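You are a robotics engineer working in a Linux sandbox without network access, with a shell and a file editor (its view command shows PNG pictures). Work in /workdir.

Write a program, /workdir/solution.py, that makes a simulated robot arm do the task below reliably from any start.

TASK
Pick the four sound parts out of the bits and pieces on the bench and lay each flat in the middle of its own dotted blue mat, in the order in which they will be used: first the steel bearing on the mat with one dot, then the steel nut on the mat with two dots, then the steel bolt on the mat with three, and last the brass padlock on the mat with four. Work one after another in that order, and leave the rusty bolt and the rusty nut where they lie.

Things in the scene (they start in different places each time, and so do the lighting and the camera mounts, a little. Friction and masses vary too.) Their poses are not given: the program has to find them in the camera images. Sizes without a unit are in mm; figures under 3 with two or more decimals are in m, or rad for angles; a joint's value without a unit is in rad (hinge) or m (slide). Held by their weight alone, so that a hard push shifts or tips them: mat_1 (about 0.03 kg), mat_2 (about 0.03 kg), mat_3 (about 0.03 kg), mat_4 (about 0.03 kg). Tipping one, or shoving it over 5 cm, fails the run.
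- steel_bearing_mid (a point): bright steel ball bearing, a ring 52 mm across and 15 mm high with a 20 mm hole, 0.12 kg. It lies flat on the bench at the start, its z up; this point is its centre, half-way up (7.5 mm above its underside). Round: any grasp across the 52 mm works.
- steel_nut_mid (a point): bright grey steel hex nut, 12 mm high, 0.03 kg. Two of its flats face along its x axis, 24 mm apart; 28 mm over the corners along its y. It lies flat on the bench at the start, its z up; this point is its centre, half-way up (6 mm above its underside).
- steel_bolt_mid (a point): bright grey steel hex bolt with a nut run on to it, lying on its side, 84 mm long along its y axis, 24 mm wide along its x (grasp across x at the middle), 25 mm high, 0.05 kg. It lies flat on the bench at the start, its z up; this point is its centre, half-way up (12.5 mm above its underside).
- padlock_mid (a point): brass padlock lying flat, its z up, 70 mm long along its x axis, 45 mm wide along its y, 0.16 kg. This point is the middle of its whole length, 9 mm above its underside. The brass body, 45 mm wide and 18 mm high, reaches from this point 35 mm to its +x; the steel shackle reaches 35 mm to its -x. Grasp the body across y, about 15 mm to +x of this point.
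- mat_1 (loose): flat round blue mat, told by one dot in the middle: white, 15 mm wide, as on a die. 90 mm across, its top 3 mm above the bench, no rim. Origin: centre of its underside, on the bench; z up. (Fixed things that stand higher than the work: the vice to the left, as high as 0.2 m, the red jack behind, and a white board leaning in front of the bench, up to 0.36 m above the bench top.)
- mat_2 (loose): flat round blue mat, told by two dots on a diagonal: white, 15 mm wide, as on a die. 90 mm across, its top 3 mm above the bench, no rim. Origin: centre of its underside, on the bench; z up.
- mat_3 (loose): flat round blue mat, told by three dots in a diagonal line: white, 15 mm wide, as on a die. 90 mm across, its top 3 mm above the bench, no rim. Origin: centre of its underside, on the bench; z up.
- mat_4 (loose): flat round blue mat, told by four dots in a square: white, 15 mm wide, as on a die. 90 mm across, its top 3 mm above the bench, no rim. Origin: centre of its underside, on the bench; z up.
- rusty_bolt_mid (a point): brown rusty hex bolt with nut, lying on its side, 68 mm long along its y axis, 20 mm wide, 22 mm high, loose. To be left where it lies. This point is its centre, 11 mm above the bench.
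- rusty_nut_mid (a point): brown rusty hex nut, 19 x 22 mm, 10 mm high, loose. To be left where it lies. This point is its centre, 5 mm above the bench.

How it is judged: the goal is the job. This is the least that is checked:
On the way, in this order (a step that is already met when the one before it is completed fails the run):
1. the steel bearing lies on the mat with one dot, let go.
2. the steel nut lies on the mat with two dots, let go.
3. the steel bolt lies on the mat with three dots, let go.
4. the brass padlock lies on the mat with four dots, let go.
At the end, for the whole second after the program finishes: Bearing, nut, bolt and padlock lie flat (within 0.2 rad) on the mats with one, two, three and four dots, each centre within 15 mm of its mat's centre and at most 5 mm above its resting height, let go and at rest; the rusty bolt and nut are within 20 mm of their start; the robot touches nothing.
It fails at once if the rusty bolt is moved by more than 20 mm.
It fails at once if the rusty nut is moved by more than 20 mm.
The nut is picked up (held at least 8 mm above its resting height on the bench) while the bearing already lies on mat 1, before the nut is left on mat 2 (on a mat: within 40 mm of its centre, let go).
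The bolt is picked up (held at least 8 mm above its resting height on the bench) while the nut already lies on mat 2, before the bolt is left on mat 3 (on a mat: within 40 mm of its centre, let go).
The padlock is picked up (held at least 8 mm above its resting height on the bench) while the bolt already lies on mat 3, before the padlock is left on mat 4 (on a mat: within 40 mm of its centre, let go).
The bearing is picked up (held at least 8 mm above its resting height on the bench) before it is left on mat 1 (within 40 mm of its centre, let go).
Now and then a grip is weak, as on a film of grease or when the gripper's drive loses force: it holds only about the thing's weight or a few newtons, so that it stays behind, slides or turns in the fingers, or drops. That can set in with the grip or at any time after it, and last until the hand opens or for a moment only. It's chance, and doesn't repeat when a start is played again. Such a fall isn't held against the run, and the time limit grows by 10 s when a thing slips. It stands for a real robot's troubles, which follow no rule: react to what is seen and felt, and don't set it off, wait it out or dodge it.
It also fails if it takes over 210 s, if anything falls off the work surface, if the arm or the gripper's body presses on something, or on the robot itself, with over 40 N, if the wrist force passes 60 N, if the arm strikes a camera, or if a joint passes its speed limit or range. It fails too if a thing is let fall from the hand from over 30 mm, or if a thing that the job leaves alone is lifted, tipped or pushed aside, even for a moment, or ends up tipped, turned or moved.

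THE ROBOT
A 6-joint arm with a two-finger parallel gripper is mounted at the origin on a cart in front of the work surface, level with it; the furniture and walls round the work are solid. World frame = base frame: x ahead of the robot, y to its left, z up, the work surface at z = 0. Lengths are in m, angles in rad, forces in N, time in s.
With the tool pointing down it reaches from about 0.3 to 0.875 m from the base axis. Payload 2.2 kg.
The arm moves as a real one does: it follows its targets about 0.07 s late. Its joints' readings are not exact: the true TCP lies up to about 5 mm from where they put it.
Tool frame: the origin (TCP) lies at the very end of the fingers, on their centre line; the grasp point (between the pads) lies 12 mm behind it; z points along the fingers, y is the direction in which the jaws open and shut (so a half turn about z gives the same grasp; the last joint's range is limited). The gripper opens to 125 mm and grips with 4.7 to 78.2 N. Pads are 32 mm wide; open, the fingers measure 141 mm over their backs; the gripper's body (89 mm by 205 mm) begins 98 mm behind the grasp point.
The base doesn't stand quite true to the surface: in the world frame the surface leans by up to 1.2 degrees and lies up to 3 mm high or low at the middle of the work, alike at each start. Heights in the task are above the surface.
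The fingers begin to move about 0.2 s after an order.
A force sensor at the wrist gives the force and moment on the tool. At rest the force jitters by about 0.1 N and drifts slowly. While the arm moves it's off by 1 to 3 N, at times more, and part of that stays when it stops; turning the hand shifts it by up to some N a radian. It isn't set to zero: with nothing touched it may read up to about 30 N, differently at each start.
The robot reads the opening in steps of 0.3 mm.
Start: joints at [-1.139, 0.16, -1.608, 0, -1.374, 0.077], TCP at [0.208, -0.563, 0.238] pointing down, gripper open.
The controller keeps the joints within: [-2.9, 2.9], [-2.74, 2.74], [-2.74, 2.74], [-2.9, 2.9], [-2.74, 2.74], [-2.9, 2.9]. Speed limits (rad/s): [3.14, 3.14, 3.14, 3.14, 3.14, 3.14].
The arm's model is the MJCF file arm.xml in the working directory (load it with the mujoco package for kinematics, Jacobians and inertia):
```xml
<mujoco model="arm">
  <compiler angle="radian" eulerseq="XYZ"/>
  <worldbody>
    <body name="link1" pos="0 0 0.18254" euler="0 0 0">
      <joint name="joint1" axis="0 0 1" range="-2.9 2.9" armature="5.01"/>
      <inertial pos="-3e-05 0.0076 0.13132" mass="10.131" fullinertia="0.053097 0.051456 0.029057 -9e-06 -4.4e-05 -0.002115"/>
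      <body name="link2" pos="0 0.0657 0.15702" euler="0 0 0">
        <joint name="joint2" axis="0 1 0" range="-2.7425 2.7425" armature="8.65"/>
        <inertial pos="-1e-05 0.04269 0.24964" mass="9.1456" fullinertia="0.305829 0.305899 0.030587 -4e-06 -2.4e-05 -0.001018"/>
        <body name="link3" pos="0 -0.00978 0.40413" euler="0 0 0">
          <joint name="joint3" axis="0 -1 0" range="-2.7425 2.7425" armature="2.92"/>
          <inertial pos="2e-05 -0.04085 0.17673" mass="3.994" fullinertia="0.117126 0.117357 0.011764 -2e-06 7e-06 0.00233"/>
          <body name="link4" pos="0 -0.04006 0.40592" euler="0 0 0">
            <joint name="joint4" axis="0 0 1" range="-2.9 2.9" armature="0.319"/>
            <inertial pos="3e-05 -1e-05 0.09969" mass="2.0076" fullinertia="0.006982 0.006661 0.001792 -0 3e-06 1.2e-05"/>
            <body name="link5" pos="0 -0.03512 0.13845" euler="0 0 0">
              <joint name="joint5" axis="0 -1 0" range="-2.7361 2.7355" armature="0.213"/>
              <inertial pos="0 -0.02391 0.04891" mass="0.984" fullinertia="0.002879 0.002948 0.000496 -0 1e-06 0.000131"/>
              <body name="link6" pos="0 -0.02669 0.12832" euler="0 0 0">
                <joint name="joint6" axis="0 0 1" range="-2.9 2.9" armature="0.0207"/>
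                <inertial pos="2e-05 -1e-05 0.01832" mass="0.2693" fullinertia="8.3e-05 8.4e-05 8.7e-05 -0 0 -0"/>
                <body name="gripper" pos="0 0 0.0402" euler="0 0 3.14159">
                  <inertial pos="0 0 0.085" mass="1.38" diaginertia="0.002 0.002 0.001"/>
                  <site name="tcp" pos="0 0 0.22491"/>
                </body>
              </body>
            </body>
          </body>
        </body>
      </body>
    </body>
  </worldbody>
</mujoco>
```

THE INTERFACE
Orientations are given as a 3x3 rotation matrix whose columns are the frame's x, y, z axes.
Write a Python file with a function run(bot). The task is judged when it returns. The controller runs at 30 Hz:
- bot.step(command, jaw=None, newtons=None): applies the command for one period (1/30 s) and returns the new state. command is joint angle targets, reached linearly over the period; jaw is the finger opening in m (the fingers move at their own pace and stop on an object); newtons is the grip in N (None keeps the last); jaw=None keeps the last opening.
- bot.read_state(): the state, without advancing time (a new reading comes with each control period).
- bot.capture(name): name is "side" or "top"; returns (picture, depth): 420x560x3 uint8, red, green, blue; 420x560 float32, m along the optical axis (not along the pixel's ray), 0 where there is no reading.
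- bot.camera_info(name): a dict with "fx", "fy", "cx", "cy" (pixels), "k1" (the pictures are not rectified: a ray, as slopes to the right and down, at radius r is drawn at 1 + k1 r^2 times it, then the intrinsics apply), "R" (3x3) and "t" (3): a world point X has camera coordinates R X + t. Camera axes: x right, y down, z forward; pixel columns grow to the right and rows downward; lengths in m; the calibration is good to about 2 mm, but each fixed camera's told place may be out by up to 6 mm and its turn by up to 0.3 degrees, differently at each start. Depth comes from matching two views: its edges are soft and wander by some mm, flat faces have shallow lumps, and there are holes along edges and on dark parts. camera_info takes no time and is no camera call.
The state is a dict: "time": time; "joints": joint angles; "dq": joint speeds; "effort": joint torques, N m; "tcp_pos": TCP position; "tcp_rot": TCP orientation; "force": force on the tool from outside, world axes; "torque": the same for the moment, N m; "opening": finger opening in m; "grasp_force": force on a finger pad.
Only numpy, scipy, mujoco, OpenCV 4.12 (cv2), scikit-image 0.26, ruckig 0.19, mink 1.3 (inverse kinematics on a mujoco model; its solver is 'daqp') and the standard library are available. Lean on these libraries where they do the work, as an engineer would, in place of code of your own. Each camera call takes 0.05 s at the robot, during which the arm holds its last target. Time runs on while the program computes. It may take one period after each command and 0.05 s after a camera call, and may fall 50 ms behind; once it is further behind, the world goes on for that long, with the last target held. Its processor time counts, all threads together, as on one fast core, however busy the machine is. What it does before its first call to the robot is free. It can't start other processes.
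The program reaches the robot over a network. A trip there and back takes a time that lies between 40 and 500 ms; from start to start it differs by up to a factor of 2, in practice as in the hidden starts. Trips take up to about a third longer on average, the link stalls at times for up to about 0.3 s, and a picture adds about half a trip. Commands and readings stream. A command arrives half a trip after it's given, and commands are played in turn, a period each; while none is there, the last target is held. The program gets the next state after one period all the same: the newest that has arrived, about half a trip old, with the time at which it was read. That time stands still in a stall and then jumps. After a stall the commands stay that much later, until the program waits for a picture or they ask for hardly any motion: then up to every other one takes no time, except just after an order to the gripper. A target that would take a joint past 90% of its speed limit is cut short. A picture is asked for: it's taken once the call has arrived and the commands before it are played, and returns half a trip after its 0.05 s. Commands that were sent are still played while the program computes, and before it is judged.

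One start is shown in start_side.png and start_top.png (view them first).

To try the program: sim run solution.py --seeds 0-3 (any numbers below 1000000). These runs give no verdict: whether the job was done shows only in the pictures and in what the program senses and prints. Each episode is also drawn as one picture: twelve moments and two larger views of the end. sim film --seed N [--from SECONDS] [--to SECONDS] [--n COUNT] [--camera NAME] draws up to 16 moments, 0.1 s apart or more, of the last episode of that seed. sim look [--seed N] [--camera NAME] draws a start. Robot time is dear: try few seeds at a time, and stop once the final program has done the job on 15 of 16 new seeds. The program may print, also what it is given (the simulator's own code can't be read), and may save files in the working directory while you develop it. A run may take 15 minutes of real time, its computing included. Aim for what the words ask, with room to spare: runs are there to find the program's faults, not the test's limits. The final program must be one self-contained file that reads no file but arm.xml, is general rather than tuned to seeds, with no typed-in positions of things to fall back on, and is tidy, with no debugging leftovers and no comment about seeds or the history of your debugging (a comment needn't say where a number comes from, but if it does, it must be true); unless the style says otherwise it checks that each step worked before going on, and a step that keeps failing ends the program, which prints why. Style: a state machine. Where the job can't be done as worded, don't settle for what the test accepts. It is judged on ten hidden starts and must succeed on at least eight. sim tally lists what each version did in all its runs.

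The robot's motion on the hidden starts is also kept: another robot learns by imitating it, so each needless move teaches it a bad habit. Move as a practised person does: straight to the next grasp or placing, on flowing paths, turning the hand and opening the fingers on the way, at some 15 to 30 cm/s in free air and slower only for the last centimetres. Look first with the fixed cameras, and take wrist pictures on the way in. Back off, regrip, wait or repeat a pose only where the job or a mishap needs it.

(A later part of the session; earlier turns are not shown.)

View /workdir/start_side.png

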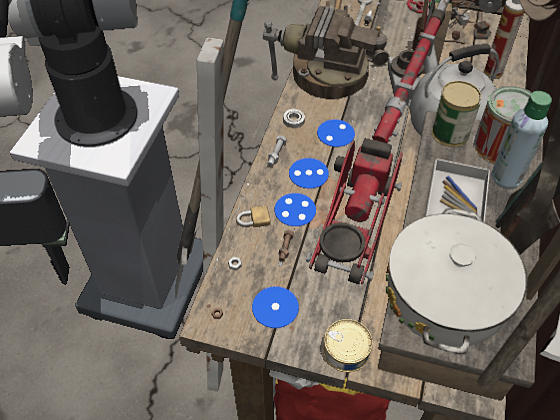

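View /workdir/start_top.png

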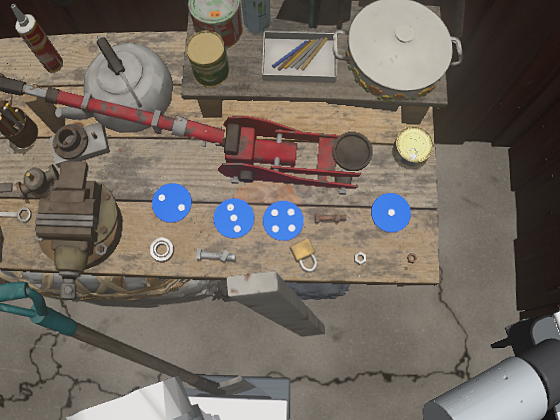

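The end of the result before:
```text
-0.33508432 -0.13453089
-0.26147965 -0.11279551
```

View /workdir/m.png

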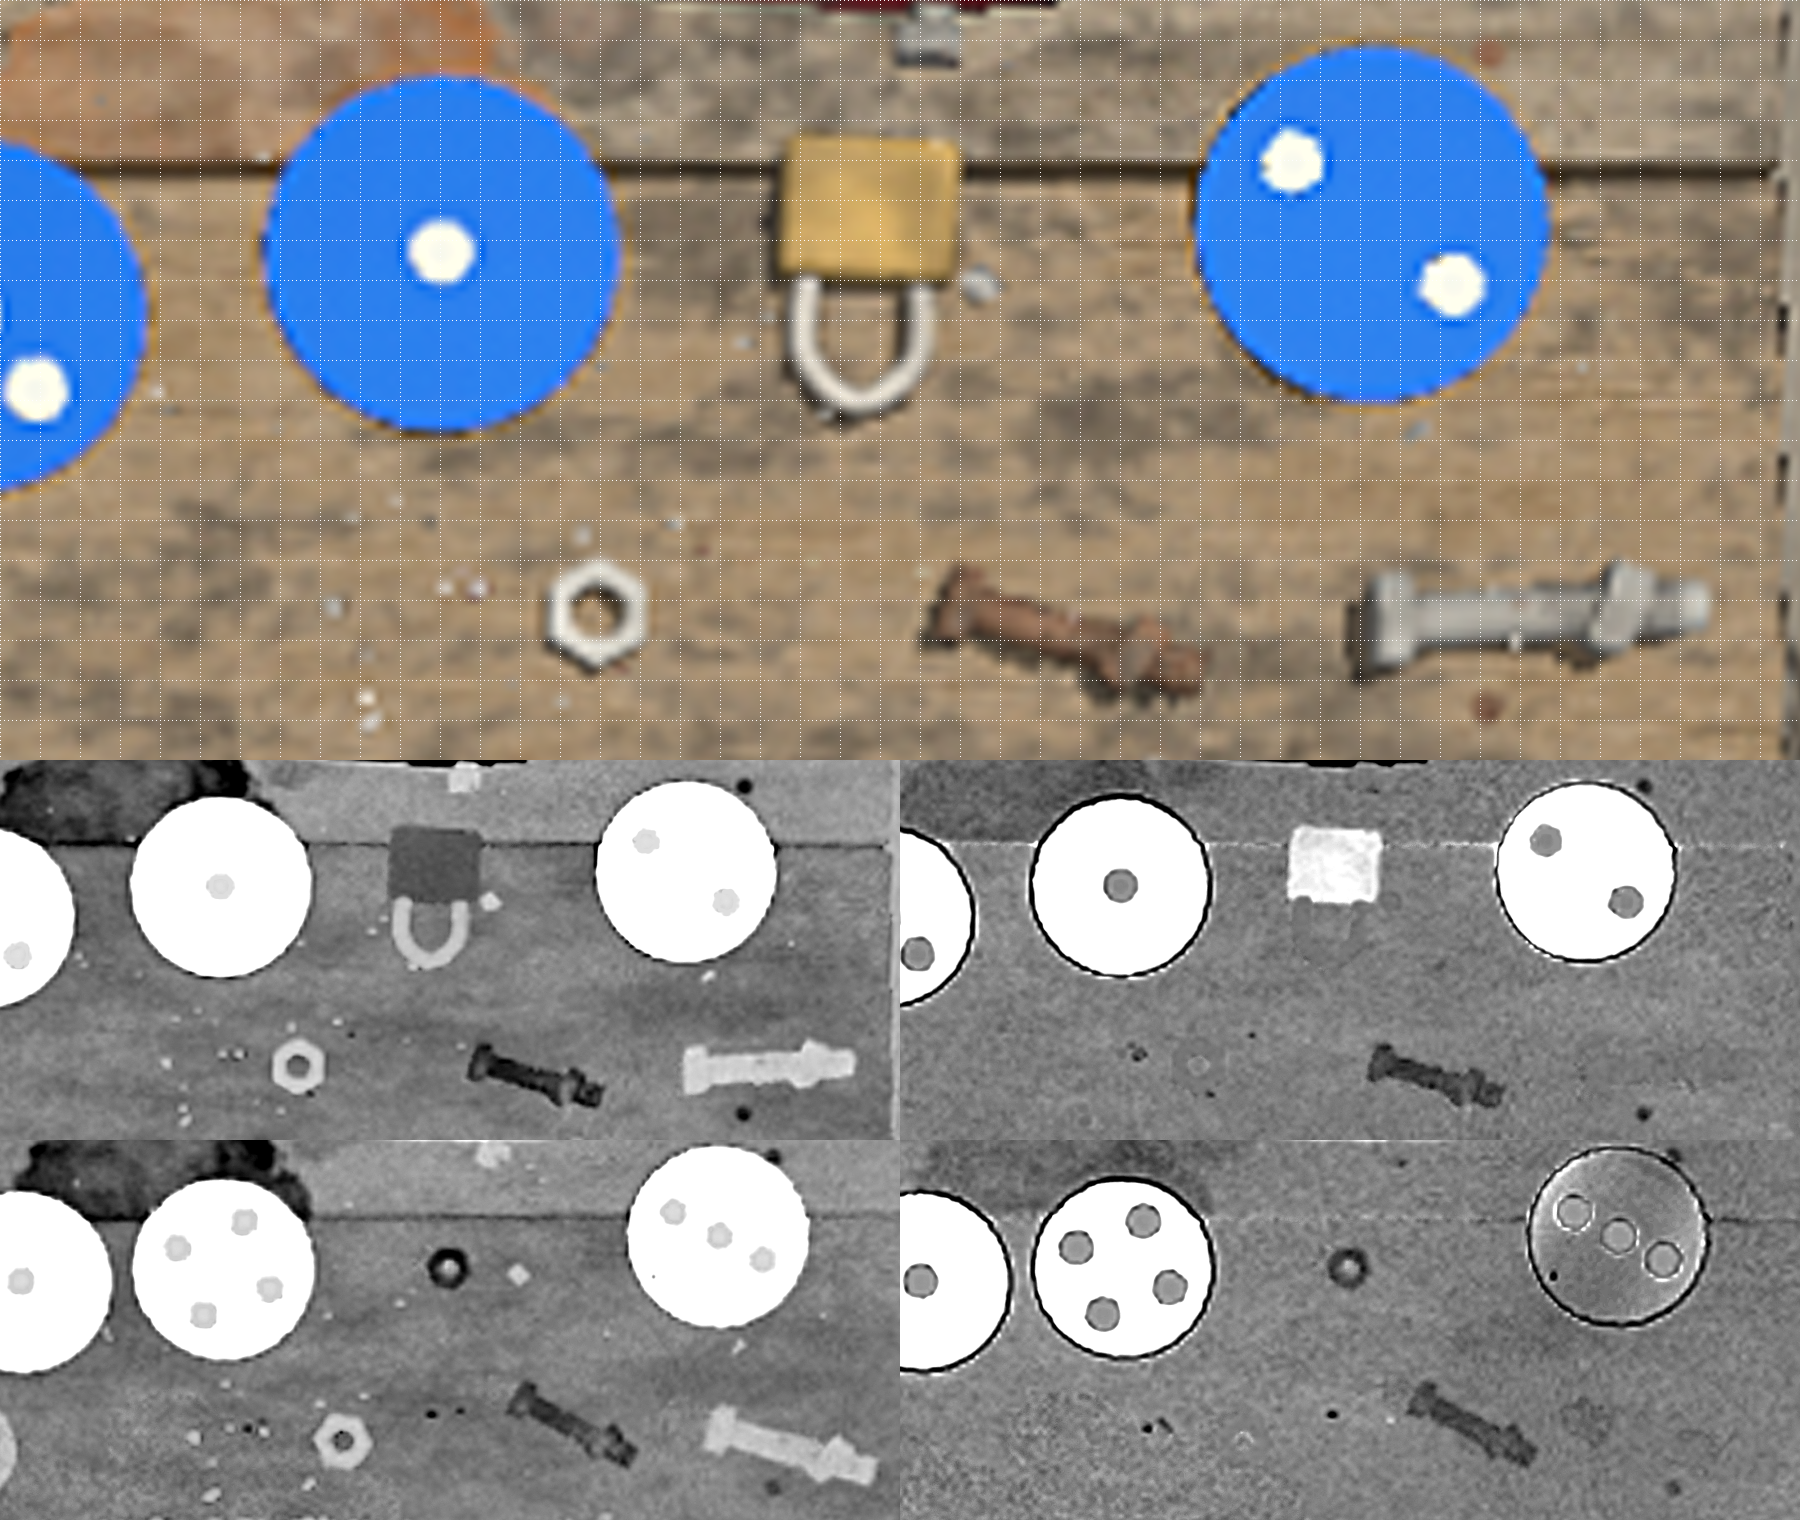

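```bash
cd /workdir; cat > solution.py <<'E'
"""Lay the bearing, nut, bolt and padlock on their numbered mats, in that order.

Seeing:   colour ratios (which shadows leave alone) are rectified on to the bench and
          matched against each thing's silhouette, in both fixed cameras.
Planning: grasps, placings and paths are scored against distance fields made from depth.
Doing:    a state machine (class Job) that feels for a lost grip or a collision while it
          moves, and checks each placing with the cameras.

A hand pose is (x, y, z, yaw, pitch) of the TCP. Pitch leans the hand about the jaws' axis,
so the pads always stay upright.
"""
import itertools
from collections import deque
from dataclasses import dataclass
from enum import Enum, auto

import cv2
import mujoco
import numpy as np
from scipy import ndimage
from scipy.spatial.transform import Rotation

cv2.setNumThreads(1)

DT = 1 / 30
JOINT_LIMIT = np.array([2.9, 2.74, 2.74, 2.9, 2.74, 2.9]) - 0.1

MAT_RADIUS, MAT_TOP = 0.045, 0.003
CENTRED = 0.008             # a part further than this from its mat's centre is laid again
MAX_TRIES = 6               # grasps per part

GRIP_FORCE = 16.0           # firm, yet a part that meets the mat early slides in the pads
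CONTACT_FORCE = 9.0
TIP_GAP = 0.0035            # finger tips above what the part lies on
TRAVEL_HEIGHT = 0.055       # finger tips above the bench between places
TRAVEL_SPEED, LIFT_SPEED, TURN_SPEED = 0.27, 0.15, 1.5
GRASP_CREEP = 0.06
PLACE_CREEP = 0.016         # slow enough to stop over the network if the part drops out


class JobFailed(Exception):
    """A step has kept failing; the message says which."""


def bench_z(xy):
    """Height of the bench in the robot's own readings, measured by touch at four points."""
    return -0.00097 + 0.002 * (xy[0] - 0.5) + 0.0068 * xy[1]


def rot2(angle):
    c, s = np.cos(angle), np.sin(angle)
    return np.array([[c, -s], [s, c]])


def heading(angle):
    return np.array([np.cos(angle), np.sin(angle)])


# ------------------------------------------------------------------------------ the things

def prism(outline, z0, z1):
    return np.array([(x, y, z) for x, y in outline for z in (z0, z1)]) / 1000


def polygon(radius, sides, phase=0.0):
    return [radius * heading(phase + 2 * np.pi * i / sides) for i in range(sides)]


def ring(outer, inner, sides, height, phase=0.0):
    a, b = polygon(outer, sides, phase), polygon(inner, sides, phase)
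    return [prism([a[i - 1], a[i], b[i], b[i - 1]], 0, height) for i in range(sides)]


def bolt_pieces(scale):
    def rod(radius, y0, y1):
        section = polygon(radius, 12)
        return np.array([(x, y, 12 + z) for x, z in section for y in (y0, y1)]) * scale / 1000
    return [rod(11.5, 33, 42), rod(7, -42, 33), rod(12, -27, -15)]


def shackle_pieces():
    def arc(radius):
        bend = [(-17.5, 0) + radius * heading(a) for a in np.linspace(0.5, 1.5, 7) * np.pi]
        return [(0, radius), *bend, (0, -radius)]
    a, b = arc(17.5), arc(10.5)
    return [prism([a[i], a[i + 1], b[i + 1], b[i]], 6.5, 11.5) for i in range(len(a) - 1)]


@dataclass(frozen=True)
class Grip:
    """One way to hold a part, in the part's own frame."""
    pad_angle: float        # direction along the pads; the jaws close square to it
    point: tuple
    narrowest: float
    widest: float
    top: float              # height of the part between the pads
    cost: float = 0.0


@dataclass(eq=False)
class Thing:
    name: str
    pieces: dict            # colour -> convex pieces (vertex arrays), underside at z = 0
    symmetry: float         # turn after which it looks the same; 0 if it is round
    grips: tuple = ()
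    xy: np.ndarray = None
    yaw: float = 0.0

    def __post_init__(self):
        self.vertices = np.vstack([p for ps in self.pieces.values() for p in ps])
        self.radius = np.linalg.norm(self.vertices[:, :2], axis=1).max()
        self.height = self.vertices[:, 2].max()

    def outline(self):
        return self.xy + self.vertices[:, :2] @ rot2(self.yaw).T


def make_parts():
    turn = 2 * np.pi
    body = prism([(0, -22.5), (35, -22.5), (35, 22.5), (0, 22.5)], 0, 18)
    return [
        Thing("bearing", {"steel": ring(26, 10, 20, 15)}, 0,
              tuple(Grip(a, (0, 0), 0.048, 0.054, 0.015) for a in np.arange(12) * np.pi / 12)),
        Thing("nut", {"steel": ring(13.9, 6.5, 6, 12, np.pi / 6)}, turn / 6,
              tuple(Grip(a, (0, 0), 0.021, 0.029, 0.012) for a in np.radians([30, 90, 150]))),
        Thing("bolt", {"steel": bolt_pieces(1)}, turn,
              (Grip(np.pi / 2, (0, 0.003), 0.011, 0.026, 0.021),
               Grip(0, (0, 0), 0.080, 0.086, 0.022, cost=1.0))),
        Thing("padlock", {"brass": [body], "steel": shackle_pieces()}, turn,
              (Grip(0, (0.016, 0), 0.042, 0.047, 0.018),
               Grip(np.pi / 2, (0, 0), 0.066, 0.072, 0.018, cost=1.5))),
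    ]


def make_rusty_parts():
    return [Thing("rusty bolt", {"rust": bolt_pieces(0.82)}, 2 * np.pi),
            Thing("rusty nut", {"rust": ring(10.5, 5, 12, 10)}, 0)]


def make_mat():
    return Thing("mat", {"blue": [prism(polygon(1000 * MAT_RADIUS, 48), 2, 3)]}, 0)


# ---------------------------------------------------------------------------------- seeing

PIXEL = 0.001
RASTER_ORIGIN = np.array([0.33, -0.55])     # the rectified pictures span the work area
RASTER_SHAPE = (420, 870)
COARSE = 3                                  # pixels per cell when searching the whole bench
GOOD_MATCH = 0.62
CAMERA_WEIGHT = {"top": 0.6, "side": 0.4}


@dataclass
class Match:
    score: float
    xy: np.ndarray
    yaw: float


class Camera:
    def __init__(self, name, info):
        self.name = name
        self.R, t = np.asarray(info["R"]), np.asarray(info["t"])
        self.centre = -self.R.T @ t
        focal = np.array([info["fx"], info["fy"]])
        middle = np.array([info["cx"], info["cy"]])
        matrix = np.array([[focal[0], 0, middle[0]], [0, focal[1], middle[1]], [0, 0, 1]])

        pixels = np.stack(np.meshgrid(np.arange(560.), np.arange(420.)), -1).reshape(-1, 1, 2)
        slopes = cv2.undistortPoints(pixels, matrix, np.array([info["k1"], 0, 0, 0]))
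        rays = np.dstack([slopes.reshape(420, 560, 2), np.ones((420, 560))]) @ self.R
        self.rays = rays.astype(np.float32)

        xy = RASTER_ORIGIN[:, None, None] + PIXEL * np.indices(RASTER_SHAPE)
        seen = np.dstack([*xy, bench_z(xy)]) @ self.R.T + t
        slopes = seen[..., :2] / seen[..., 2:]
        bulge = 1 + info["k1"] * (slopes ** 2).sum(-1, keepdims=True)
        self.lookup = (slopes * bulge * focal + middle).astype(np.float32)

        self.turn, self.shift = np.eye(2), np.zeros(2)      # own frame -> scene frame
        self.wood = None                                    # colour ratios of the bare bench
        self.depth_scale = None
        self.markings = np.zeros(RASTER_SHAPE, bool)        # the mats' white dots

    def rectify(self, picture):
        return cv2.remap(picture, self.lookup, None, cv2.INTER_LINEAR)

    def to_scene(self, xy):
        return xy @ self.turn.T + self.shift

    def from_scene(self, xy):
        return np.linalg.solve(self.turn, xy - self.shift)

    def align(self, own, agreed):
        """Fit the similarity that takes this camera's points on to the agreed ones."""
        a, b = np.polyfit(own @ [1, 1j], agreed @ [1, 1j], 1)
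        self.turn, self.shift = abs(a) * rot2(np.angle(a)), np.array([b.real, b.imag])

    def lean(self, xy):
        """How far a point at xy seems to move over the bench per unit of height."""
        return (xy - self.centre[:2]) / self.centre[2]


def disc(radius):
    return cv2.getStructuringElement(cv2.MORPH_ELLIPSE, (2 * radius + 1,) * 2)


def grow(mask, radius):
    return cv2.dilate(mask.astype(np.uint8), disc(radius)) > 0


def ramp(value, no, yes):
    return np.clip(2 * (value - no) / (yes - no) - 1, -1, 1)


class View:
    """One picture as evidence on the bench: +1 for a colour, -1 against, 0 where hidden."""

    def __init__(self, camera, picture, depth):
        self.camera, self.depth = camera, depth
        if camera.depth_scale is None:
            camera.depth_scale = self._depth_scale()
        height = cv2.medianBlur(np.where(depth > 0, self._heights(), np.float32(1)), 5)
        hidden = grow((height > 0.036) | (height < -0.02), 2)
        self.hidden = camera.rectify((~hidden).astype(np.float32)) < 0.5

        red, green, blue = cv2.split(cv2.log(camera.rectify(picture.astype(np.float32)) + 3))
        cool = blue - red
        tint = green - red - 0.45 * cool
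        if camera.wood is None:
            bare = ~self.hidden[::4, ::4] & (cool[::4, ::4] < 0.3)
            camera.wood = np.median(cool[::4, ::4][bare]), np.median(tint[::4, ::4][bare])
        cool, tint = cool - camera.wood[0], tint - camera.wood[1]

        blueness = ramp(cool, 0.5, 0.8)
        self.evidence = {
            "blue": blueness,
            "steel": np.minimum(ramp(cool, 0.08, 0.19), -blueness),
            "brass": np.minimum(ramp(cool, -0.12, -0.28), ramp(tint, 0.0, 0.04)),
            "rust": np.minimum(ramp(tint, -0.01, -0.04), ramp(cool, 0.15, 0.05)),
        }
        self.evidence["steel"][camera.markings] = 0
        for layer in self.evidence.values():
            layer[self.hidden] = 0

    def _points(self):
        depth = self.depth * np.float32(self.camera.depth_scale)
        return self.camera.centre.astype(np.float32) + self.camera.rays * depth[..., None]

    def _heights(self):
        x, y, z = cv2.split(self._points())
        return (z - bench_z((x, y))).astype(np.float32)

    def _depth_scale(self):
        """The factor on depth that puts the bare bench at its known height."""
        camera = self.camera
        depth = cv2.remap(self.depth, camera.lookup[::4, ::4], None, cv2.INTER_NEAREST)
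        xy = RASTER_ORIGIN[:, None, None] + PIXEL * np.indices(RASTER_SHAPE)[:, ::4, ::4]
        expected = (np.dstack([*xy, bench_z(xy)]) - camera.centre) @ camera.R[2]
        bench = abs(depth - expected) < 0.025
        return float(np.median(expected[bench] / depth[bench]))

    def solid_points(self):
        """Points standing above the bench, without the smear along depth edges."""
        box = np.ones((3, 3), np.uint8)
        depth = cv2.medianBlur(self.depth, 3)
        spread = cv2.dilate(depth, box) - cv2.erode(depth, box)
        keep = (spread < 0.025) & (abs(depth - self.depth) < 0.01) & (self._heights() > 0.018)
        points = self._points()[keep & (self.depth > 0)].astype(float)
        points[:, :2] = self.camera.to_scene(points[:, :2])
        return points

    def _cell(self, xy):
        return np.round((self.camera.from_scene(xy) - RASTER_ORIGIN) / PIXEL).astype(int)

    def _window(self, layer, xy, half):
        """The square of a layer around xy, 0 beyond the layer's edge."""
        row, col = self._cell(xy) - half
        return cv2.warpAffine(layer, np.float32([[1, 0, -col], [0, 1, -row]]),
                              (2 * half + 1,) * 2, flags=cv2.INTER_NEAREST)

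    def visible_share(self, xy, radius):
        half = round(radius / PIXEL)
        return self._window((~self.hidden).astype(np.uint8), xy, half)[disc(half) > 0].mean()

    @staticmethod
    def _silhouette(pieces, yaw, lean, half):
        mask = np.zeros((2 * half + 1,) * 2, np.uint8)
        for piece in pieces:
            flat = piece[:, :2] @ rot2(yaw).T + piece[:, 2:] * lean
            corners = np.round(16 * (flat[:, ::-1] / PIXEL + half)).astype(np.int32)
            cv2.fillConvexPoly(mask, cv2.convexHull(corners), 1, shift=4)
        return mask

    def _scores(self, thing, layers, yaw, lean, half, cell=1):
        """Half the evidence inside the silhouette less that just outside it: 1 is perfect."""
        total = 0
        for colour, pieces in thing.pieces.items():
            inside = self._silhouette(pieces, yaw, lean, half)
            around = cv2.dilate(inside, disc(5)) - inside
            kernel = (inside / inside.sum() - around / around.sum()).astype(np.float32)
            if cell > 1:
                size = (kernel.shape[0] // cell,) * 2
                kernel = cv2.resize(kernel, size, interpolation=cv2.INTER_AREA) * cell ** 2
            total = total + cv2.matchTemplate(layers[colour], kernel, cv2.TM_CCORR)
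        return total / (2 * len(thing.pieces))

    @staticmethod
    def _half_size(thing, lean):
        reach = (thing.radius + thing.height * np.linalg.norm(lean)) / PIXEL + 5
        return COARSE * int(np.ceil(reach / COARSE)) + COARSE // 2

    def refine(self, thing, xy, yaw, within):
        """The best match no further than `within` from xy, at about this yaw."""
        lean, slack = self.camera.lean(xy), round(within / PIXEL)
        half = self._half_size(thing, lean)
        layers = {c: self._window(self.evidence[c], xy, half + slack) for c in thing.pieces}

        def at(angle):
            _, score, _, (col, row) = cv2.minMaxLoc(self._scores(thing, layers, angle, lean, half))
            own = RASTER_ORIGIN + PIXEL * (self._cell(xy) + (row, col) - slack)
            return Match(score, self.camera.to_scene(own), angle)

        best = at(yaw)
        if thing.symmetry:
            for step in np.radians([16, 8, 4, 2]):
                best = max(best, at(best.yaw - step), at(best.yaw + step), key=lambda m: m.score)
            if thing.symmetry > np.pi:
                best = max(best, at(best.yaw + np.pi), key=lambda m: m.score)
        return best

    def search(self, thing):
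        """The best match anywhere on the bench."""
        size = (RASTER_SHAPE[1] // COARSE, RASTER_SHAPE[0] // COARSE)
        layers = {c: cv2.resize(self.evidence[c], size, interpolation=cv2.INTER_AREA)
                  for c in thing.pieces}
        lean = self.camera.lean(RASTER_ORIGIN + PIXEL * np.array(RASTER_SHAPE) / 2)
        half = self._half_size(thing, lean)
        yaws = np.arange(0, max(thing.symmetry - 0.01, 0.01), np.radians(15))
        scores = np.array([self._scores(thing, layers, yaw, lean, half, COARSE) for yaw in yaws])
        matches = []
        for _ in range(2):
            k, row, col = np.unravel_index(scores.argmax(), scores.shape)
            own = RASTER_ORIGIN + PIXEL * (COARSE * np.array([row, col]) + half)
            matches.append(self.refine(thing, self.camera.to_scene(own), yaws[k], 0.007))
            if matches[-1].score > 0.8:
                break
            scores[:, max(row - 6, 0):row + 7, max(col - 6, 0):col + 7] = -1
        return max(matches, key=lambda m: m.score)

    def explain(self, thing):
        """Take a thing that has been found out of the evidence for the others."""
        lean = self.camera.lean(thing.xy)
        flat = thing.outline() + thing.vertices[:, 2:] * lean - thing.xy
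        corners = np.round(flat / PIXEL + self._cell(thing.xy))[:, ::-1].astype(np.int32)
        for colour in thing.pieces:
            cv2.fillConvexPoly(self.evidence[colour], cv2.convexHull(corners), -1)

    def count_dots(self, xy):
        half = round(MAT_RADIUS / PIXEL) - 4
        white = (self._window(self.evidence["steel"], xy, half) > 0) & (disc(half) > 0)
        areas = cv2.connectedComponentsWithStats(white.astype(np.uint8))[2][1:, cv2.CC_STAT_AREA]
        return int((areas > 70).sum())

    def learn_markings(self, mats):
        """Remember the dots, so that they are never taken for steel."""
        inside = np.zeros(RASTER_SHAPE, np.uint8)
        for mat in mats:
            row, col = self._cell(mat.xy)
            cv2.circle(inside, (int(col), int(row)), round(MAT_RADIUS / PIXEL) - 5, 1, -1)
        self.camera.markings = grow((self.evidence["steel"] > 0) & (inside > 0), 1)
        self.evidence["steel"][self.camera.markings] = 0


def locate(thing, views):
    """Find a thing anywhere on the bench and update its pose. False if it is not seen."""
    for view in views:
        first = view.search(thing)
        if first.score > GOOD_MATCH:
            break
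    else:
        return False
    found = {v: first if v is view else v.refine(thing, first.xy, first.yaw, 0.005) for v in views}
    found = {v: match for v, match in found.items() if match.score > GOOD_MATCH}
    weights = [CAMERA_WEIGHT[v.camera.name] for v in found]
    thing.xy = np.average([match.xy for match in found.values()], axis=0, weights=weights)
    thing.yaw = first.yaw
    for v in views:
        v.explain(thing)
    return True


def find_mats(views):
    """The four mats in order of their dots, or None. Also brings the cameras into one frame."""
    top, side = views
    mats = [make_mat() for _ in range(4)]
    for mat in mats:
        match = top.search(mat)
        if match.score < GOOD_MATCH:
            return None
        mat.xy = match.xy
        top.explain(mat)
    mats.sort(key=lambda mat: top.count_dots(mat.xy))
    if [top.count_dots(mat.xy) for mat in mats] != [1, 2, 3, 4]:
        return None

    again = [side.refine(mat, mat.xy, 0, 0.03) for mat in mats]
    if min(match.score for match in again) < 0.4:
        return None
    seen = {top: np.array([mat.xy for mat in mats]), side: np.array([m.xy for m in again])}
    agreed = sum(CAMERA_WEIGHT[view.camera.name] * xy for view, xy in seen.items())
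    for view, xy in seen.items():
        view.camera.align(xy, agreed)
    for mat, xy in zip(mats, agreed):
        mat.xy = xy
    for view in views:
        view.learn_markings(mats)
    return mats


# ------------------------------------------------------------------------------- the robot

def hand_rotation(poses):
    angles = np.asarray(poses)[..., 3:5]
    return Rotation.from_euler("ZY", angles).as_matrix() * [1, -1, -1]


def lattice(*axes):
    return np.array(list(itertools.product(*axes)))


def hand_body_points():
    """The underside and walls of the gripper's body, in the tool frame."""
    points = lattice(np.linspace(-0.058, 0.032, 6), np.linspace(-0.1025, 0.1025, 12),
                     np.linspace(-0.23, -0.11, 4))
    x, y, z = points.T
    return points[(z == z.max()) | (x == x.min()) | (x == x.max()) | (abs(y) > 0.102)]


def finger_points(opening):
    half = opening / 2
    return lattice((-0.016, 0, 0.016), (-half - 0.008, -half, half, half + 0.008),
                   (0, -0.025, -0.05, -0.08))


HAND_BODY = hand_body_points()


class Kinematics:
    # Balls that cover the arm: (body, centre in that body's frame, radius).
    BALLS = ([("link6", (0, 0, z), 0.036) for z in (0.04, 0.0, -0.04, -0.08)]
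             + [("link5", (0, y, 0), 0.046) for y in (-0.03, 0.02, 0.06)]
             + [("link4", (0, 0, z), 0.056) for z in (0.07, 0.02, -0.03, -0.08)]
             + [("link3", (0, -0.04, z), 0.065) for z in np.arange(0.0, 0.31, 0.06)])

    def __init__(self):
        self.model = mujoco.MjModel.from_xml_path("arm.xml")
        self.data = mujoco.MjData(self.model)
        self.ball_body = [self.model.body(name).id for name, _, _ in self.BALLS]
        self.ball_centre = np.array([centre for _, centre, _ in self.BALLS])
        self.ball_radius = np.array([radius for _, _, radius in self.BALLS])

    def forward(self, joints):
        self.data.qpos[:] = joints
        mujoco.mj_kinematics(self.model, self.data)
        return self.data.site_xpos[0], self.data.site_xmat[0].reshape(3, 3)

    def inverse(self, pose, joints):
        """Joint angles for a hand pose, on the same branch as `joints`."""
        target, joints, jacobian = hand_rotation(pose), joints.copy(), np.zeros((6, 6))
        for _ in range(40):
            position, rotation = self.forward(joints)
            error = np.append(pose[:3] - position, cv2.Rodrigues(target @ rotation.T)[0])
            if abs(error).max() < 2e-5:
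                break
            mujoco.mj_comPos(self.model, self.data)
            mujoco.mj_jacSite(self.model, self.data, jacobian[:3], jacobian[3:], 0)
            step = np.linalg.solve(jacobian, error)
            joints += step / max(1.0, abs(step).max() / 0.5)
        return joints

    def jump(self, pose, joints):
        """As `inverse`, for a distant pose: the base and the last joint are turned first."""
        guess = joints.copy()
        guess[0] = np.arctan2(pose[1], pose[0])
        guess[3], guess[5] = 0, guess[0] - pose[3]
        return self.inverse(pose, guess)

    def balls(self, joints):
        self.forward(joints)
        frames = self.data.xmat[self.ball_body].reshape(-1, 3, 3)
        return self.data.xpos[self.ball_body] + np.einsum("nij,nj->ni", frames, self.ball_centre)


class Stop(Enum):
    ARRIVED = auto()
    CONTACT = auto()
    SLIPPED = auto()


class Arm:
    """Streams hand poses to the robot and watches the wrist force and the fingers."""

    def __init__(self, bot, kinematics):
        self.bot, self.kinematics = bot, kinematics
        self.state = bot.read_state()
        self.joints = np.array(self.state["joints"])
        x_axis = self.state["tcp_rot"][:, 0]
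        self.pose = np.array([*self.state["tcp_pos"], np.arctan2(x_axis[1], x_axis[0]), 0.0])
        self.opening = self.state["opening"]
        self.forces = deque([self.state["force"]], maxlen=20)
        self.stopped_at = None      # where the TCP was when a move was cut short

    def step(self, pose=None, opening=None):
        if pose is not None:
            self.pose, self.joints = pose, self.kinematics.inverse(pose, self.joints)
        if opening is not None:
            self.opening = opening
        self.state = self.bot.step(self.joints, jaw=opening,
                                   newtons=None if opening is None else GRIP_FORCE)
        self.forces.append(self.state["force"])

    def wait_for(self, condition, seconds):
        for _ in range(round(seconds / DT)):
            self.step()
            if condition(self.state):
                return True
        return False

    def wait_for_jaws(self, ordered_from):
        """Wait until the fingers have left `ordered_from` and stand still; give the opening."""
        readings = {}

        def settled(state):
            readings[state["time"]] = state["opening"]
            last = list(readings.values())[-3:]
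            return len(last) == 3 and np.ptp(last) < 0.0007 and abs(last[-1] - ordered_from) > 0.002

        self.wait_for(settled, 2.5)
        return self.state["opening"]

    def _in_contact(self):
        # The sensor's zero wanders, so force is judged against that of a moment ago.
        recent = np.array(self.forces)
        change = recent[-2:] - np.median(recent[:12], axis=0)
        return np.linalg.norm(change, axis=1).min() > CONTACT_FORCE

    def follow(self, path, jaw_orders=None, held_width=None):
        """Play a path, ordering the fingers at the given samples; stop early on trouble."""
        jaw_orders = jaw_orders or {}
        self.forces = deque([self.state["force"]] * 12, maxlen=20)
        for k, pose in enumerate(path):
            self.step(pose, jaw_orders.get(k))
            if held_width is not None and self.state["opening"] < held_width:
                sinking = k > 0 and path[k, 2] < path[k - 1, 2] and pose[2] < TRAVEL_HEIGHT - 0.01
                self._halt(path, k, back_off=sinking)
                return Stop.SLIPPED
            if self._in_contact():
                self._halt(path, k, back_off=True)
                return Stop.CONTACT
        return Stop.ARRIVED

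    def _halt(self, path, k, back_off):
        """Brake along the path; if asked, go back to where the trouble was felt."""
        self.stopped_at = self.state["tcp_pos"]
        felt = np.linalg.norm(path[:k + 1, :3] - self.stopped_at, axis=1).argmin()
        felt = max(felt - 1, 0)
        braking = min(0.006 / (np.linalg.norm(path[k, :3] - path[max(k - 1, 0), :3]) + 1e-6), 3)
        at, rate = float(k), 1.0
        while at > felt if back_off else rate > 0:
            rate = max(rate - braking, -3, (felt - at) / 2 - 0.5) if back_off else rate - 0.2
            at = np.clip(at + rate, 0, len(path) - 1)
            self.step(np.array([np.interp(at, np.arange(len(path)), axis) for axis in path.T]))


# -------------------------------------------------------------------------------- planning

class DistanceField:
    """Distance to a set of things, each taken to be solid from its top down to the bench."""
    CELL, RANGE = 0.004, 0.072
    ORIGIN, SHAPE = np.array([0.1, -0.7]), (185, 275)

    def __init__(self, heights):
        below = round(self.RANGE / self.CELL)
        levels = int(heights.max() / self.CELL) + 2
        flat = np.full((levels + below, *self.SHAPE), self.RANGE ** 2, np.float32)
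        for level in range(levels - 1):
            free = (heights <= level * self.CELL).astype(np.uint8)
            distance = cv2.distanceTransform(free, cv2.DIST_L2, 5) * self.CELL
            flat[level + 1] = np.minimum(distance, self.RANGE) ** 2
        flat[0] = flat[1]
        squared = flat.copy()
        for k in range(1, below):
            np.minimum(squared[k:], flat[:-k] + np.float32(k * self.CELL) ** 2, out=squared[k:])
        self.distance = np.sqrt(squared)

    @classmethod
    def cells(cls, xy):
        return np.round((xy - cls.ORIGIN) / cls.CELL).astype(np.int32)

    @classmethod
    def draw(cls, heights, thing, height, margin=0):
        hull = cv2.convexHull(np.ascontiguousarray(cls.cells(thing.outline())[:, ::-1]))
        cv2.fillConvexPoly(heights, hull, height)
        if margin:
            cv2.polylines(heights, [hull], True, height, 2 * margin)

    @classmethod
    def of_points(cls, points, leaving_out):
        cells = cls.cells(points[:, :2])
        inside = ((cells >= 0) & (cells < cls.SHAPE)).all(axis=1)
        heights = np.zeros(cls.SHAPE, np.float32)
        np.maximum.at(heights, tuple(cells[inside].T), points[inside, 2])
        supported = cv2.boxFilter((heights > 0).astype(np.float32), -1, (3, 3), normalize=False)
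        heights[supported < 3] = 0
        for thing in leaving_out:
            cls.draw(heights, thing, 0.0, margin=3)
        return cls(heights)

    @classmethod
    def of_things(cls, things):
        heights = np.zeros(cls.SHAPE, np.float32)
        for thing in things:
            cls.draw(heights, thing, thing.height + MAT_TOP)
        return cls(heights)

    def __call__(self, points):
        index = np.moveaxis(points[..., [2, 0, 1]] - [0, *self.ORIGIN], -1, 0) / self.CELL
        return ndimage.map_coordinates(self.distance, index, order=1, mode="nearest")


def placed_points(poses, points):
    """Tool-frame points in the world, for each pose."""
    return poses[:, None, :3] + points @ np.swapaxes(hand_rotation(poses), 1, 2)


def along_tool(pose, height):
    """The pose slid along the fingers until the TCP is at a height."""
    axis = hand_rotation(pose)[:, 2]
    return pose + np.append(axis * (height - pose[2]) / axis[2], (0, 0))


def smooth_path(corners, speeds):
    """Poses, one per period, along a polyline whose corners and ends are rounded in time."""
    legs = np.diff(corners, axis=0)
    times = np.maximum(np.linalg.norm(legs[:, :3], axis=1) / speeds,
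                       np.linalg.norm(legs[:, 3:], axis=1) / TURN_SPEED)
    times = np.append(0, np.cumsum(times + 1e-9))
    window = np.hanning(15)[1:-1]
    clock = np.arange(-len(window) + 2, times[-1] / DT + len(window)) * DT
    return np.stack([np.convolve(np.interp(clock, times, axis), window / window.sum(), "valid")
                     for axis in corners.T], axis=1)


@dataclass
class Grasp:
    """How a part is, or is to be, held."""
    grip: Grip
    pose: np.ndarray
    opening: float
    part_xy: np.ndarray
    part_yaw: float
    part_z: float

    def placing(self, mat_xy, turn):
        """The hand pose that lays the part on a mat, turned by `turn`."""
        xy = mat_xy + rot2(turn) @ (self.pose[:2] - self.part_xy)
        z = self.pose[2] - self.part_z + bench_z(mat_xy) + MAT_TOP + 0.0003
        return np.array([*xy, z, self.pose[3] + turn, self.pose[4]])

    @property
    def release_opening(self):
        return self.grip.widest + 0.018


class Planner:
    """Chooses grasps, placings, viewpoints and paths. Costs are roughly in seconds."""
    FIXED_MARGIN, LOOSE_MARGIN = 0.032, 0.016
    TOUCHING = 40.0
    TURNS = np.radians(np.arange(-120, 121, 15))

    def __init__(self, kinematics, arm, fixed, mats, things, rusty):
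        self.kinematics, self.arm, self.fixed = kinematics, arm, fixed
        self.mats, self.things, self.rusty = mats, things, rusty
        self.loose = None

    def mind_all_but(self, part):
        self.loose = DistanceField.of_things([t for t in self.things if t is not part])

    def _crowding(self, clearance, margin):
        return 8 * np.clip(1 - clearance / margin, 0, 1) ** 2 + self.TOUCHING * (clearance < 0.002)

    def _hand_cost(self, poses, low_points):
        low = placed_points(poses, low_points)
        fixed = np.minimum(self.fixed(placed_points(poses, HAND_BODY)).min(axis=1),
                           self.fixed(low).min(axis=1) + 0.006)
        return (self._crowding(fixed, self.FIXED_MARGIN)
                + self._crowding(self.loose(low).min(axis=1) + 0.002, self.LOOSE_MARGIN))

    def _arm_cost(self, poses):
        joints, costs = self.kinematics.jump(poses[0], self.arm.joints), []
        for pose in poses:
            joints = self.kinematics.inverse(pose, joints)
            distance = self.fixed(self.kinematics.balls(joints))
            near = distance < self.fixed.RANGE - 0.001
            clearance = np.min(distance - self.kinematics.ball_radius, where=near, initial=1.0)
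            costs.append(self._crowding(clearance, 0.015)
                         + self.TOUCHING * (abs(joints) > JOINT_LIMIT).any())
        return max(costs)

    def _cheapest(self, options, extra_cost):
        """The best of (cost, option) pairs, working out `extra_cost` only where it can matter."""
        best_cost, best = self.TOUCHING, None
        for cost, option in sorted(options, key=lambda pair: pair[0]):
            if cost >= best_cost:
                break
            cost += extra_cost(option)
            if cost < best_cost:
                best_cost, best = cost, option
        return best_cost, best

    def _grasp_pose(self, part, part_z, grip, yaw, pitch, opening):
        point = part.xy + rot2(part.yaw) @ grip.point
        pose = np.array([*point, part_z + grip.top / 2, yaw, pitch])
        tips = placed_points(pose[None], finger_points(opening))[0, :, :2]
        over_mat = any(np.linalg.norm(tips - mat.xy, axis=1).min() < MAT_RADIUS + 0.008
                       for mat in self.mats)
        lowest = max(part_z + TIP_GAP, bench_z(point) + over_mat * (MAT_TOP + 0.002))
        return along_tool(pose, lowest + 0.016 * abs(np.sin(pitch)))

    def grasp(self, part, mat):
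        """The best grasp for taking a part to its mat, or None."""
        on_mat = any(np.linalg.norm(part.xy - m.xy) < MAT_RADIUS for m in self.mats)
        part_z = bench_z(part.xy) + on_mat * MAT_TOP
        options = []
        for grip, (room, tight) in itertools.product(part.grips, ((0.034, 0), (0.024, 0.8))):
            opening = grip.widest + room
            yaw = (part.yaw + grip.pad_angle) % np.pi
            yaws = [a for a in (yaw - np.pi, yaw) if abs(a) < 2.7]
            for yaw, pitch in itertools.product(yaws, np.radians([0, -8, 8, -16, 16])):
                cost = grip.cost + tight + 5 * abs(pitch) + 0.4 * abs(yaw - self.arm.pose[3])
                options.append((cost, (grip, yaw, pitch, opening)))

        def build(option):
            pose = self._grasp_pose(part, part_z, *option)
            return Grasp(option[0], pose, option[3], part.xy, part.yaw, part_z)

        def extra_cost(option):
            grasp = build(option)
            cost = self._hand_cost(grasp.pose[None], finger_points(grasp.opening))[0]
            if cost > 6:
                return 2 * cost
            return cost + self._arm_cost(grasp.pose[None]) + self._placing(grasp, mat)[0]

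        option = self._cheapest(options, extra_cost)[1]
        return option and build(option)

    def _placing(self, grasp, mat):
        poses = np.array([grasp.placing(mat.xy, turn) for turn in self.TURNS])
        costs = self._hand_cost(poses, finger_points(grasp.release_opening)) + 0.5 * abs(self.TURNS)
        return self._cheapest(zip(costs, range(len(poses))),
                              lambda k: self._arm_cost(poses[k:k + 1]))

    def placing_turn(self, grasp, mat):
        """How far to turn a held part for laying it down, or None if there is no room."""
        k = self._placing(grasp, mat)[1]
        return None if k is None else self.TURNS[k]

    def viewpoint(self, spots, radius, cameras):
        """The nearest hand pose that leaves each spot in sight of a camera, or None."""
        here = self.arm.pose
        lane = np.mean([mat.xy[0] for mat in self.mats]) - 0.02
        poses = np.array([(x, here[1] + dy, z, yaw, 0) for x, dy, z, yaw in itertools.product(
            (here[0], lane), np.arange(-6, 7) * 0.05, (0.075, 0.13), (here[3], 0))])
        costs = (np.linalg.norm(poses[:, :3] - here[:3], axis=1) / TRAVEL_SPEED
                 + 0.3 * abs(poses[:, 3] - here[3])
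                 + self._hand_cost(poses, finger_points(self.arm.opening)))
        hand = np.vstack([HAND_BODY, finger_points(self.arm.opening)])
        girth = np.append(self.kinematics.ball_radius, np.full(len(hand), 0.008))

        def blocked(pose):
            balls = self.kinematics.balls(self.kinematics.jump(pose, self.arm.joints))
            points = np.vstack([balls, placed_points(pose[None], hand)[0]])

            def sees(camera, spot):
                scale = camera.centre[2] / (camera.centre[2] - points[:, 2])
                shadow = camera.centre[:2] + (points[:, :2] - camera.centre[:2]) * scale[:, None]
                return (np.linalg.norm(shadow - spot, axis=1) > radius + 1.1 * girth * scale).all()

            if all(any(sees(camera, spot) for camera in cameras) for spot in spots):
                return self._arm_cost(pose[None])
            return self.TOUCHING

        return self._cheapest(zip(costs, poses), blocked)[1]

    def path(self, goal, low_points, creep=None, laden=False):
        """A flowing path up, across and down to `goal`, or None if all are blocked.

        `creep` is (height of the TCP below which it goes slowly, that speed).
        """
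        start = self.arm.pose
        hop = np.linalg.norm(goal[:2] - start[:2]) < 0.025 and laden
        height = goal[2] + 0.016 if hop else TRAVEL_HEIGHT
        first = along_tool(start, max(start[2], height))
        last = along_tool(goal, max(goal[2], height))
        slow_from, slow_speed = creep or (goal[2], LIFT_SPEED)
        slow = along_tool(goal, np.clip(slow_from, goal[2], last[2]))
        u = np.linspace(0, 1, 17)
        speeds = np.array([LIFT_SPEED] + [TRAVEL_SPEED] * 16 + [LIFT_SPEED, slow_speed])
        turning = (u, np.minimum(u / 0.6, 1), np.maximum((u - 0.4) / 0.6, 0))

        options = []
        for bow, arch, (k, turned) in itertools.product(
                (0, 0.02, -0.02, 0.045, 0.08, 0.12, 0.17), (0, 0.04, 0.1), enumerate(turning)):
            across = first + np.outer(u, last - first)
            across[:, [0, 2]] += np.outer(4 * u * (1 - u), (bow, arch))
            across[:, 3:] = first[3:] + np.outer(turned, last[3:] - first[3:])
            options.append((5 * abs(bow) + 12 * arch + 0.2 * (k > 0),
                            np.vstack([start, across, slow, goal])))

        def cost_of(corners):
            poses = smooth_path(corners, speeds)[::3]
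            crowding = self._hand_cost(poses, low_points)
            cost = crowding.max() + crowding.sum() * 3 * DT
            if laden and self.rusty:
                # A part that slips out should not land on one that is to be left alone.
                gap = np.linalg.norm(poses[:, None, :2] - [t.xy for t in self.rusty], axis=2)
                cost += 1.5 * np.clip(1 - (gap - [t.radius for t in self.rusty]).min() / 0.04, 0, 1)
            return cost if cost > 6 else cost + self._arm_cost(poses[::2])

        corners = self._cheapest(options, cost_of)[1]
        return None if corners is None else smooth_path(corners, speeds)


class HandEye:
    """Learns the small shift from the cameras' frame to the robot's from where parts end up.

    The jaws centre a part across the pads but leave it where it lay along them, so a part
    misses its mat by (aim at the mat - shift) + slide @ (shift - aim at the part).
    """

    def __init__(self):
        self.information = np.eye(2) / 0.004 ** 2
        self.evidence = np.zeros(2)

    @property
    def shift(self):
        return np.linalg.solve(self.information, self.evidence)

    def learn(self, miss, laying):
        if np.linalg.norm(miss) < 0.016:
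            effect = laying.slide - np.eye(2)
            explained = miss - laying.mat_aim + laying.slide @ laying.part_aim
            self.information += effect.T @ effect / 0.002 ** 2
            self.evidence += effect.T @ explained / 0.002 ** 2


@dataclass
class Laying:
    """The shifts with which a part was picked and laid, for HandEye."""
    part_aim: np.ndarray
    mat_aim: np.ndarray = None
    slide: np.ndarray = None


# --------------------------------------------------------------------------------- the job

class State(Enum):
    SURVEY = auto()     # find the mats, the parts and the obstacles
    REACH = auto()      # go to the next part and start closing on it
    GRIP = auto()       # check the earlier placings and the grip
    CARRY = auto()      # take the part to its mat and set it down
    RELEASE = auto()
    RECOVER = auto()    # after a mishap: get a view and find the parts again
    INSPECT = auto()    # all laid: withdraw and check
    DONE = auto()


class Job:
    def __init__(self, bot):
        self.kinematics = Kinematics()
        self.parts, self.rusty = make_parts(), make_rusty_parts()
        self.bot = bot
        self.cameras = [Camera(name, bot.camera_info(name)) for name in CAMERA_WEIGHT]
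        self.arm = Arm(bot, self.kinematics)
        self.home = self.arm.pose
        self.hand_eye = HandEye()
        self.mat_of, self.planner = None, None
        self.laid = {}              # part -> its Laying, while it is believed to be on its mat
        self.confirmed = set()      # laid parts that have been seen in the middle of their mats
        self.tries = dict.fromkeys(self.parts, 0)
        self.part = self.grasp = self.laying = self.turn = self.trouble_spot = None

    def run(self):
        handlers = {State.SURVEY: self.survey, State.REACH: self.reach, State.GRIP: self.grip,
                    State.CARRY: self.carry, State.RELEASE: self.release,
                    State.RECOVER: self.recover, State.INSPECT: self.inspect}
        state = State.SURVEY
        while state is not State.DONE:
            state = handlers[state]()
        self.report("all four parts lie on their mats")

    # States

    def survey(self):
        for _ in range(3):
            views = [self.look(camera) for camera in self.cameras]
            mats = list(self.mat_of.values()) if self.mat_of else find_mats(views)
            self.mat_of = mats and dict(zip(self.parts, mats))
            missing = [p.name for p in self.largest_first() if not locate(p, views)]
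            if mats and not missing:
                break
        else:
            raise JobFailed("cannot find the " + (", ".join(missing) if mats else "four mats"))

        rusty = [thing for thing in self.rusty if locate(thing, views)]
        points = np.vstack([view.solid_points() for view in views])
        off_robot = ((np.linalg.norm(points[:, :2] - self.home[:2], axis=1) > 0.19)
                     & (np.linalg.norm(points[:, :2], axis=1) > 0.25) & (points[:, 2] < 0.39))
        things = self.parts + rusty
        fixed = DistanceField.of_points(points[off_robot], leaving_out=things)
        self.planner = Planner(self.kinematics, self.arm, fixed, mats, things, rusty)
        return State.REACH

    def reach(self):
        part = self.part = next((p for p in self.parts if p not in self.laid), None)
        if part is None:
            return State.INSPECT
        self.tries[part] += 1
        if self.tries[part] > MAX_TRIES:
            raise JobFailed(f"the {part.name} is not on its mat after {MAX_TRIES} tries")

        self.planner.mind_all_but(part)
        grasp = self.grasp = self.planner.grasp(part, self.mat_of[part])
        if grasp is None:
            raise JobFailed(f"there is no room to grasp the {part.name}")
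        self.laying = Laying(self.hand_eye.shift)
        goal = grasp.pose + np.append(self.laying.part_aim, (0, 0, 0))
        path = self.plan(goal, finger_points(grasp.opening),
                         creep=(grasp.part_z + part.height + 0.004, GRASP_CREEP))
        clear_of_last = int(np.argmax(path[:, 2] > 0.025))
        self.await_release()
        if self.arm.follow(path, {clear_of_last: grasp.opening}) is Stop.CONTACT:
            return self.mishap(f"touched something on the way to the {part.name}", part.xy)
        self.arm.step(opening=0.0)
        return State.GRIP

    def grip(self):
        part, grasp = self.part, self.grasp
        earlier_parts_stay = self.check_laid()      # this look costs no time: the jaws are closing
        width = self.arm.wait_for_jaws(grasp.opening)
        if not earlier_parts_stay:
            self.tries[part] -= 1
            self.arm.step(opening=grasp.opening)
            return self.mishap("an earlier part comes first", part.xy)
        if not grasp.grip.narrowest <= width <= grasp.grip.widest + 0.002:
            self.arm.step(opening=grasp.opening)
            return self.mishap(f"closed to {1000 * width:.0f} mm on the {part.name}", part.xy)
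        return State.CARRY

    def carry(self):
        part, grasp, mat = self.part, self.grasp, self.mat_of[self.part]
        turn = self.turn = self.planner.placing_turn(grasp, mat)
        if turn is None:
            raise JobFailed(f"there is no room to lay the {part.name} down")
        laying, shift = self.laying, self.hand_eye.shift
        laying.slide = np.outer(heading(grasp.pose[3] + turn), heading(grasp.pose[3]))
        laying.mat_aim = shift - laying.slide @ (shift - laying.part_aim)
        goal = grasp.placing(mat.xy + laying.mat_aim, turn)
        load = np.column_stack([part.outline(), grasp.part_z + part.vertices[:, 2]])
        load = (load[::3] - grasp.pose[:3]) @ hand_rotation(grasp.pose)
        creep = (bench_z(mat.xy) + MAT_TOP + grasp.grip.top + 0.002, PLACE_CREEP)

        held_width = grasp.grip.narrowest
        for _ in range(3):
            path = self.plan(goal, np.vstack([finger_points(grasp.grip.widest), load]), creep, True)
            stop = self.arm.follow(path, held_width=held_width)
            if stop is Stop.SLIPPED:
                width = self.arm.wait_for_jaws(grasp.grip.widest + 0.01)
                if width < 0.004:
                    return self.mishap(f"the {part.name} slipped out", self.arm.stopped_at[:2])
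                self.report(f"the {part.name} has shifted in the fingers")
                held_width = width - 0.003
            elif stop is Stop.ARRIVED or np.linalg.norm(self.arm.pose[:3] - goal[:3]) < 0.025:
                return State.RELEASE
            else:
                self.report(f"touched something while carrying the {part.name}")
        raise JobFailed(f"cannot bring the {part.name} to its mat")

    def release(self):
        part = self.part
        self.arm.step(opening=self.grasp.release_opening)
        part.xy, part.yaw = self.mat_of[part].xy, self.grasp.part_yaw + self.turn
        self.laid[part] = self.laying
        self.report(f"laid the {part.name}")
        return State.REACH

    def recover(self):
        self.confirmed.clear()
        for radius in (0.055, 0.13, None):
            self.get_view([self.trouble_spot], radius)
            views = [self.look(camera) for camera in self.cameras]
            self.check_laid(views)
            for part in self.laid:
                for view in views:
                    view.explain(part)
            found = [p for p in self.largest_first() if p not in self.laid and locate(p, views)]
            due = next(p for p in self.parts if p not in self.laid)
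            if due in found:
                return State.REACH
            self.trouble_spot = self.trouble_spot if due is self.part else due.xy
        raise JobFailed(f"cannot find the {due.name} lying flat on the bench")

    def inspect(self):
        for radius in (0.045, 0.09, None):
            self.get_view([p.xy for p in self.parts if p not in self.confirmed], radius)
            if not self.check_laid():
                self.part = next(p for p in self.parts if p not in self.laid)
                self.trouble_spot = self.part.xy
                return State.RECOVER
            if self.confirmed == set(self.parts):
                return State.DONE
        raise JobFailed("cannot get a view of all the mats")

    # Helpers

    def report(self, text):
        print(f"{self.arm.state['time']:6.1f} s  {text}")

    def largest_first(self):
        return sorted(self.parts, key=lambda part: -part.radius)

    def look(self, camera):
        return View(camera, *self.bot.capture(camera.name))

    def mishap(self, what, where):
        self.report(what)
        self.trouble_spot = where
        return State.RECOVER

    def plan(self, goal, low_points, creep=None, laden=False):
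        path = self.planner.path(goal, low_points, creep, laden)
        if path is None:
            raise JobFailed(f"no clear path to {np.round(goal[:3], 3)}")
        return path

    def await_release(self):
        """Make sure that the fingers are opening as ordered before the hand moves off."""
        def is_open(state):
            return state["opening"] > self.arm.opening - 0.011
        if not is_open(self.arm.state) and not self.arm.wait_for(is_open, 3.0):
            raise JobFailed("the fingers do not open")

    def get_view(self, spots, radius):
        """Move the empty hand out of the cameras' way; with no radius, right off the bench."""
        self.planner.mind_all_but(self.part)
        pose = self.planner.viewpoint(spots, radius, self.cameras) if radius else None
        path = self.plan(self.home if pose is None else pose, finger_points(self.arm.opening))
        self.await_release()
        if self.arm.follow(path) is Stop.CONTACT:
            self.report("touched something while moving out of view")

    def check_laid(self, views=None):
        """Judge the laid parts that can be seen. False if one has to be laid again."""
        before = len(self.laid)
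        for k, camera in enumerate(self.cameras):
            waiting = [part for part in self.laid if part not in self.confirmed]
            if waiting:
                view = views[k] if views else self.look(camera)
                for part in waiting:
                    self.judge(part, view)
        return len(self.laid) == before

    def judge(self, part, view):
        mat = self.mat_of[part]
        if view.visible_share(mat.xy, part.radius + 0.008) < 0.85:
            return
        mat_match = view.refine(mat, mat.xy, 0, 0.012)
        if mat_match.score > 0.6 and view.visible_share(mat.xy, MAT_RADIUS + 0.004) > 0.9:
            mat.xy = mat_match.xy
        match = view.refine(part, mat.xy, part.yaw, 0.02)
        if match.score < GOOD_MATCH - 0.1:
            self.report(f"the {part.name} is not seen on its mat")
            del self.laid[part]
            return
        part.xy, part.yaw, miss = match.xy, match.yaw, match.xy - mat.xy
        if self.laid[part]:
            self.hand_eye.learn(miss, self.laid[part])
            self.laid[part] = None
        self.report(f"the {part.name} is {1000 * np.linalg.norm(miss):.1f} mm from its mat's centre")
        if np.linalg.norm(miss) <= CENTRED:
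            self.confirmed.add(part)
        else:
            del self.laid[part]


def run(bot):
    try:
        Job(bot).run()
    except JobFailed as failure:
        print(f"Stopped: {failure}.")
E
cat > off.py <<'E'
import pickle,glob,time,numpy as np,cv2,solution as S
class Bot:
    def __init__(s,d): s.d=d
    def camera_info(s,n): return s.d[n+'_info']
    def capture(s,n): return s.d[n][0]
    def read_state(s): return pickle.load(open(sorted(glob.glob('data/p*'))[0],'rb'))['s']
def files(): return sorted(glob.glob('data/[pqr]*.pkl'))
if __name__=='__main__':
  osearch=S.View.search; oref=S.View.refine
  rows=[]
  for f in files():
    d=pickle.load(open(f,'rb')); t=time.process_time(); j=S.Job(Bot(d)); t1=time.process_time()
    j.survey(); t2=time.process_time()
    out=''; row=[]
    for c in j.cameras:
        v=j.look(c); im=c.rectify(d[c.name][0][0])[...,::-1].copy(); im[v.hidden]//=3
        for p in j.largest_first()+j.rusty:
            m=v.search(p); out+=f' {p.name[:3]} {m.score:.2f}/{np.linalg.norm(m.xy-p.xy)*1000 if p.xy is not None else -1:.1f}'
            if p.xy is None: continue
            v.explain(p); m2=v.search(p); out+=f'({m2.score:.2f})'
            cv2.polylines(im,[cv2.convexHull(np.array([v._cell(x)[::-1] for x in p.outline()+p.vertices[:,2:]*c.lean(p.xy)],np.int32))],True,(0,255,0))
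        out+='\n     '; row.append(im[70:310][::-1,::-1])
    rows.append(np.hstack(row))
    print(f,f'{t1-t:.2f} {t2-t1:.2f}',[round(c.depth_scale,4) for c in j.cameras],'\n     '+out)
  cv2.imwrite('m.png',np.vstack(rows[4:11]))
E
OMP_NUM_THREADS=1 python off.py
```

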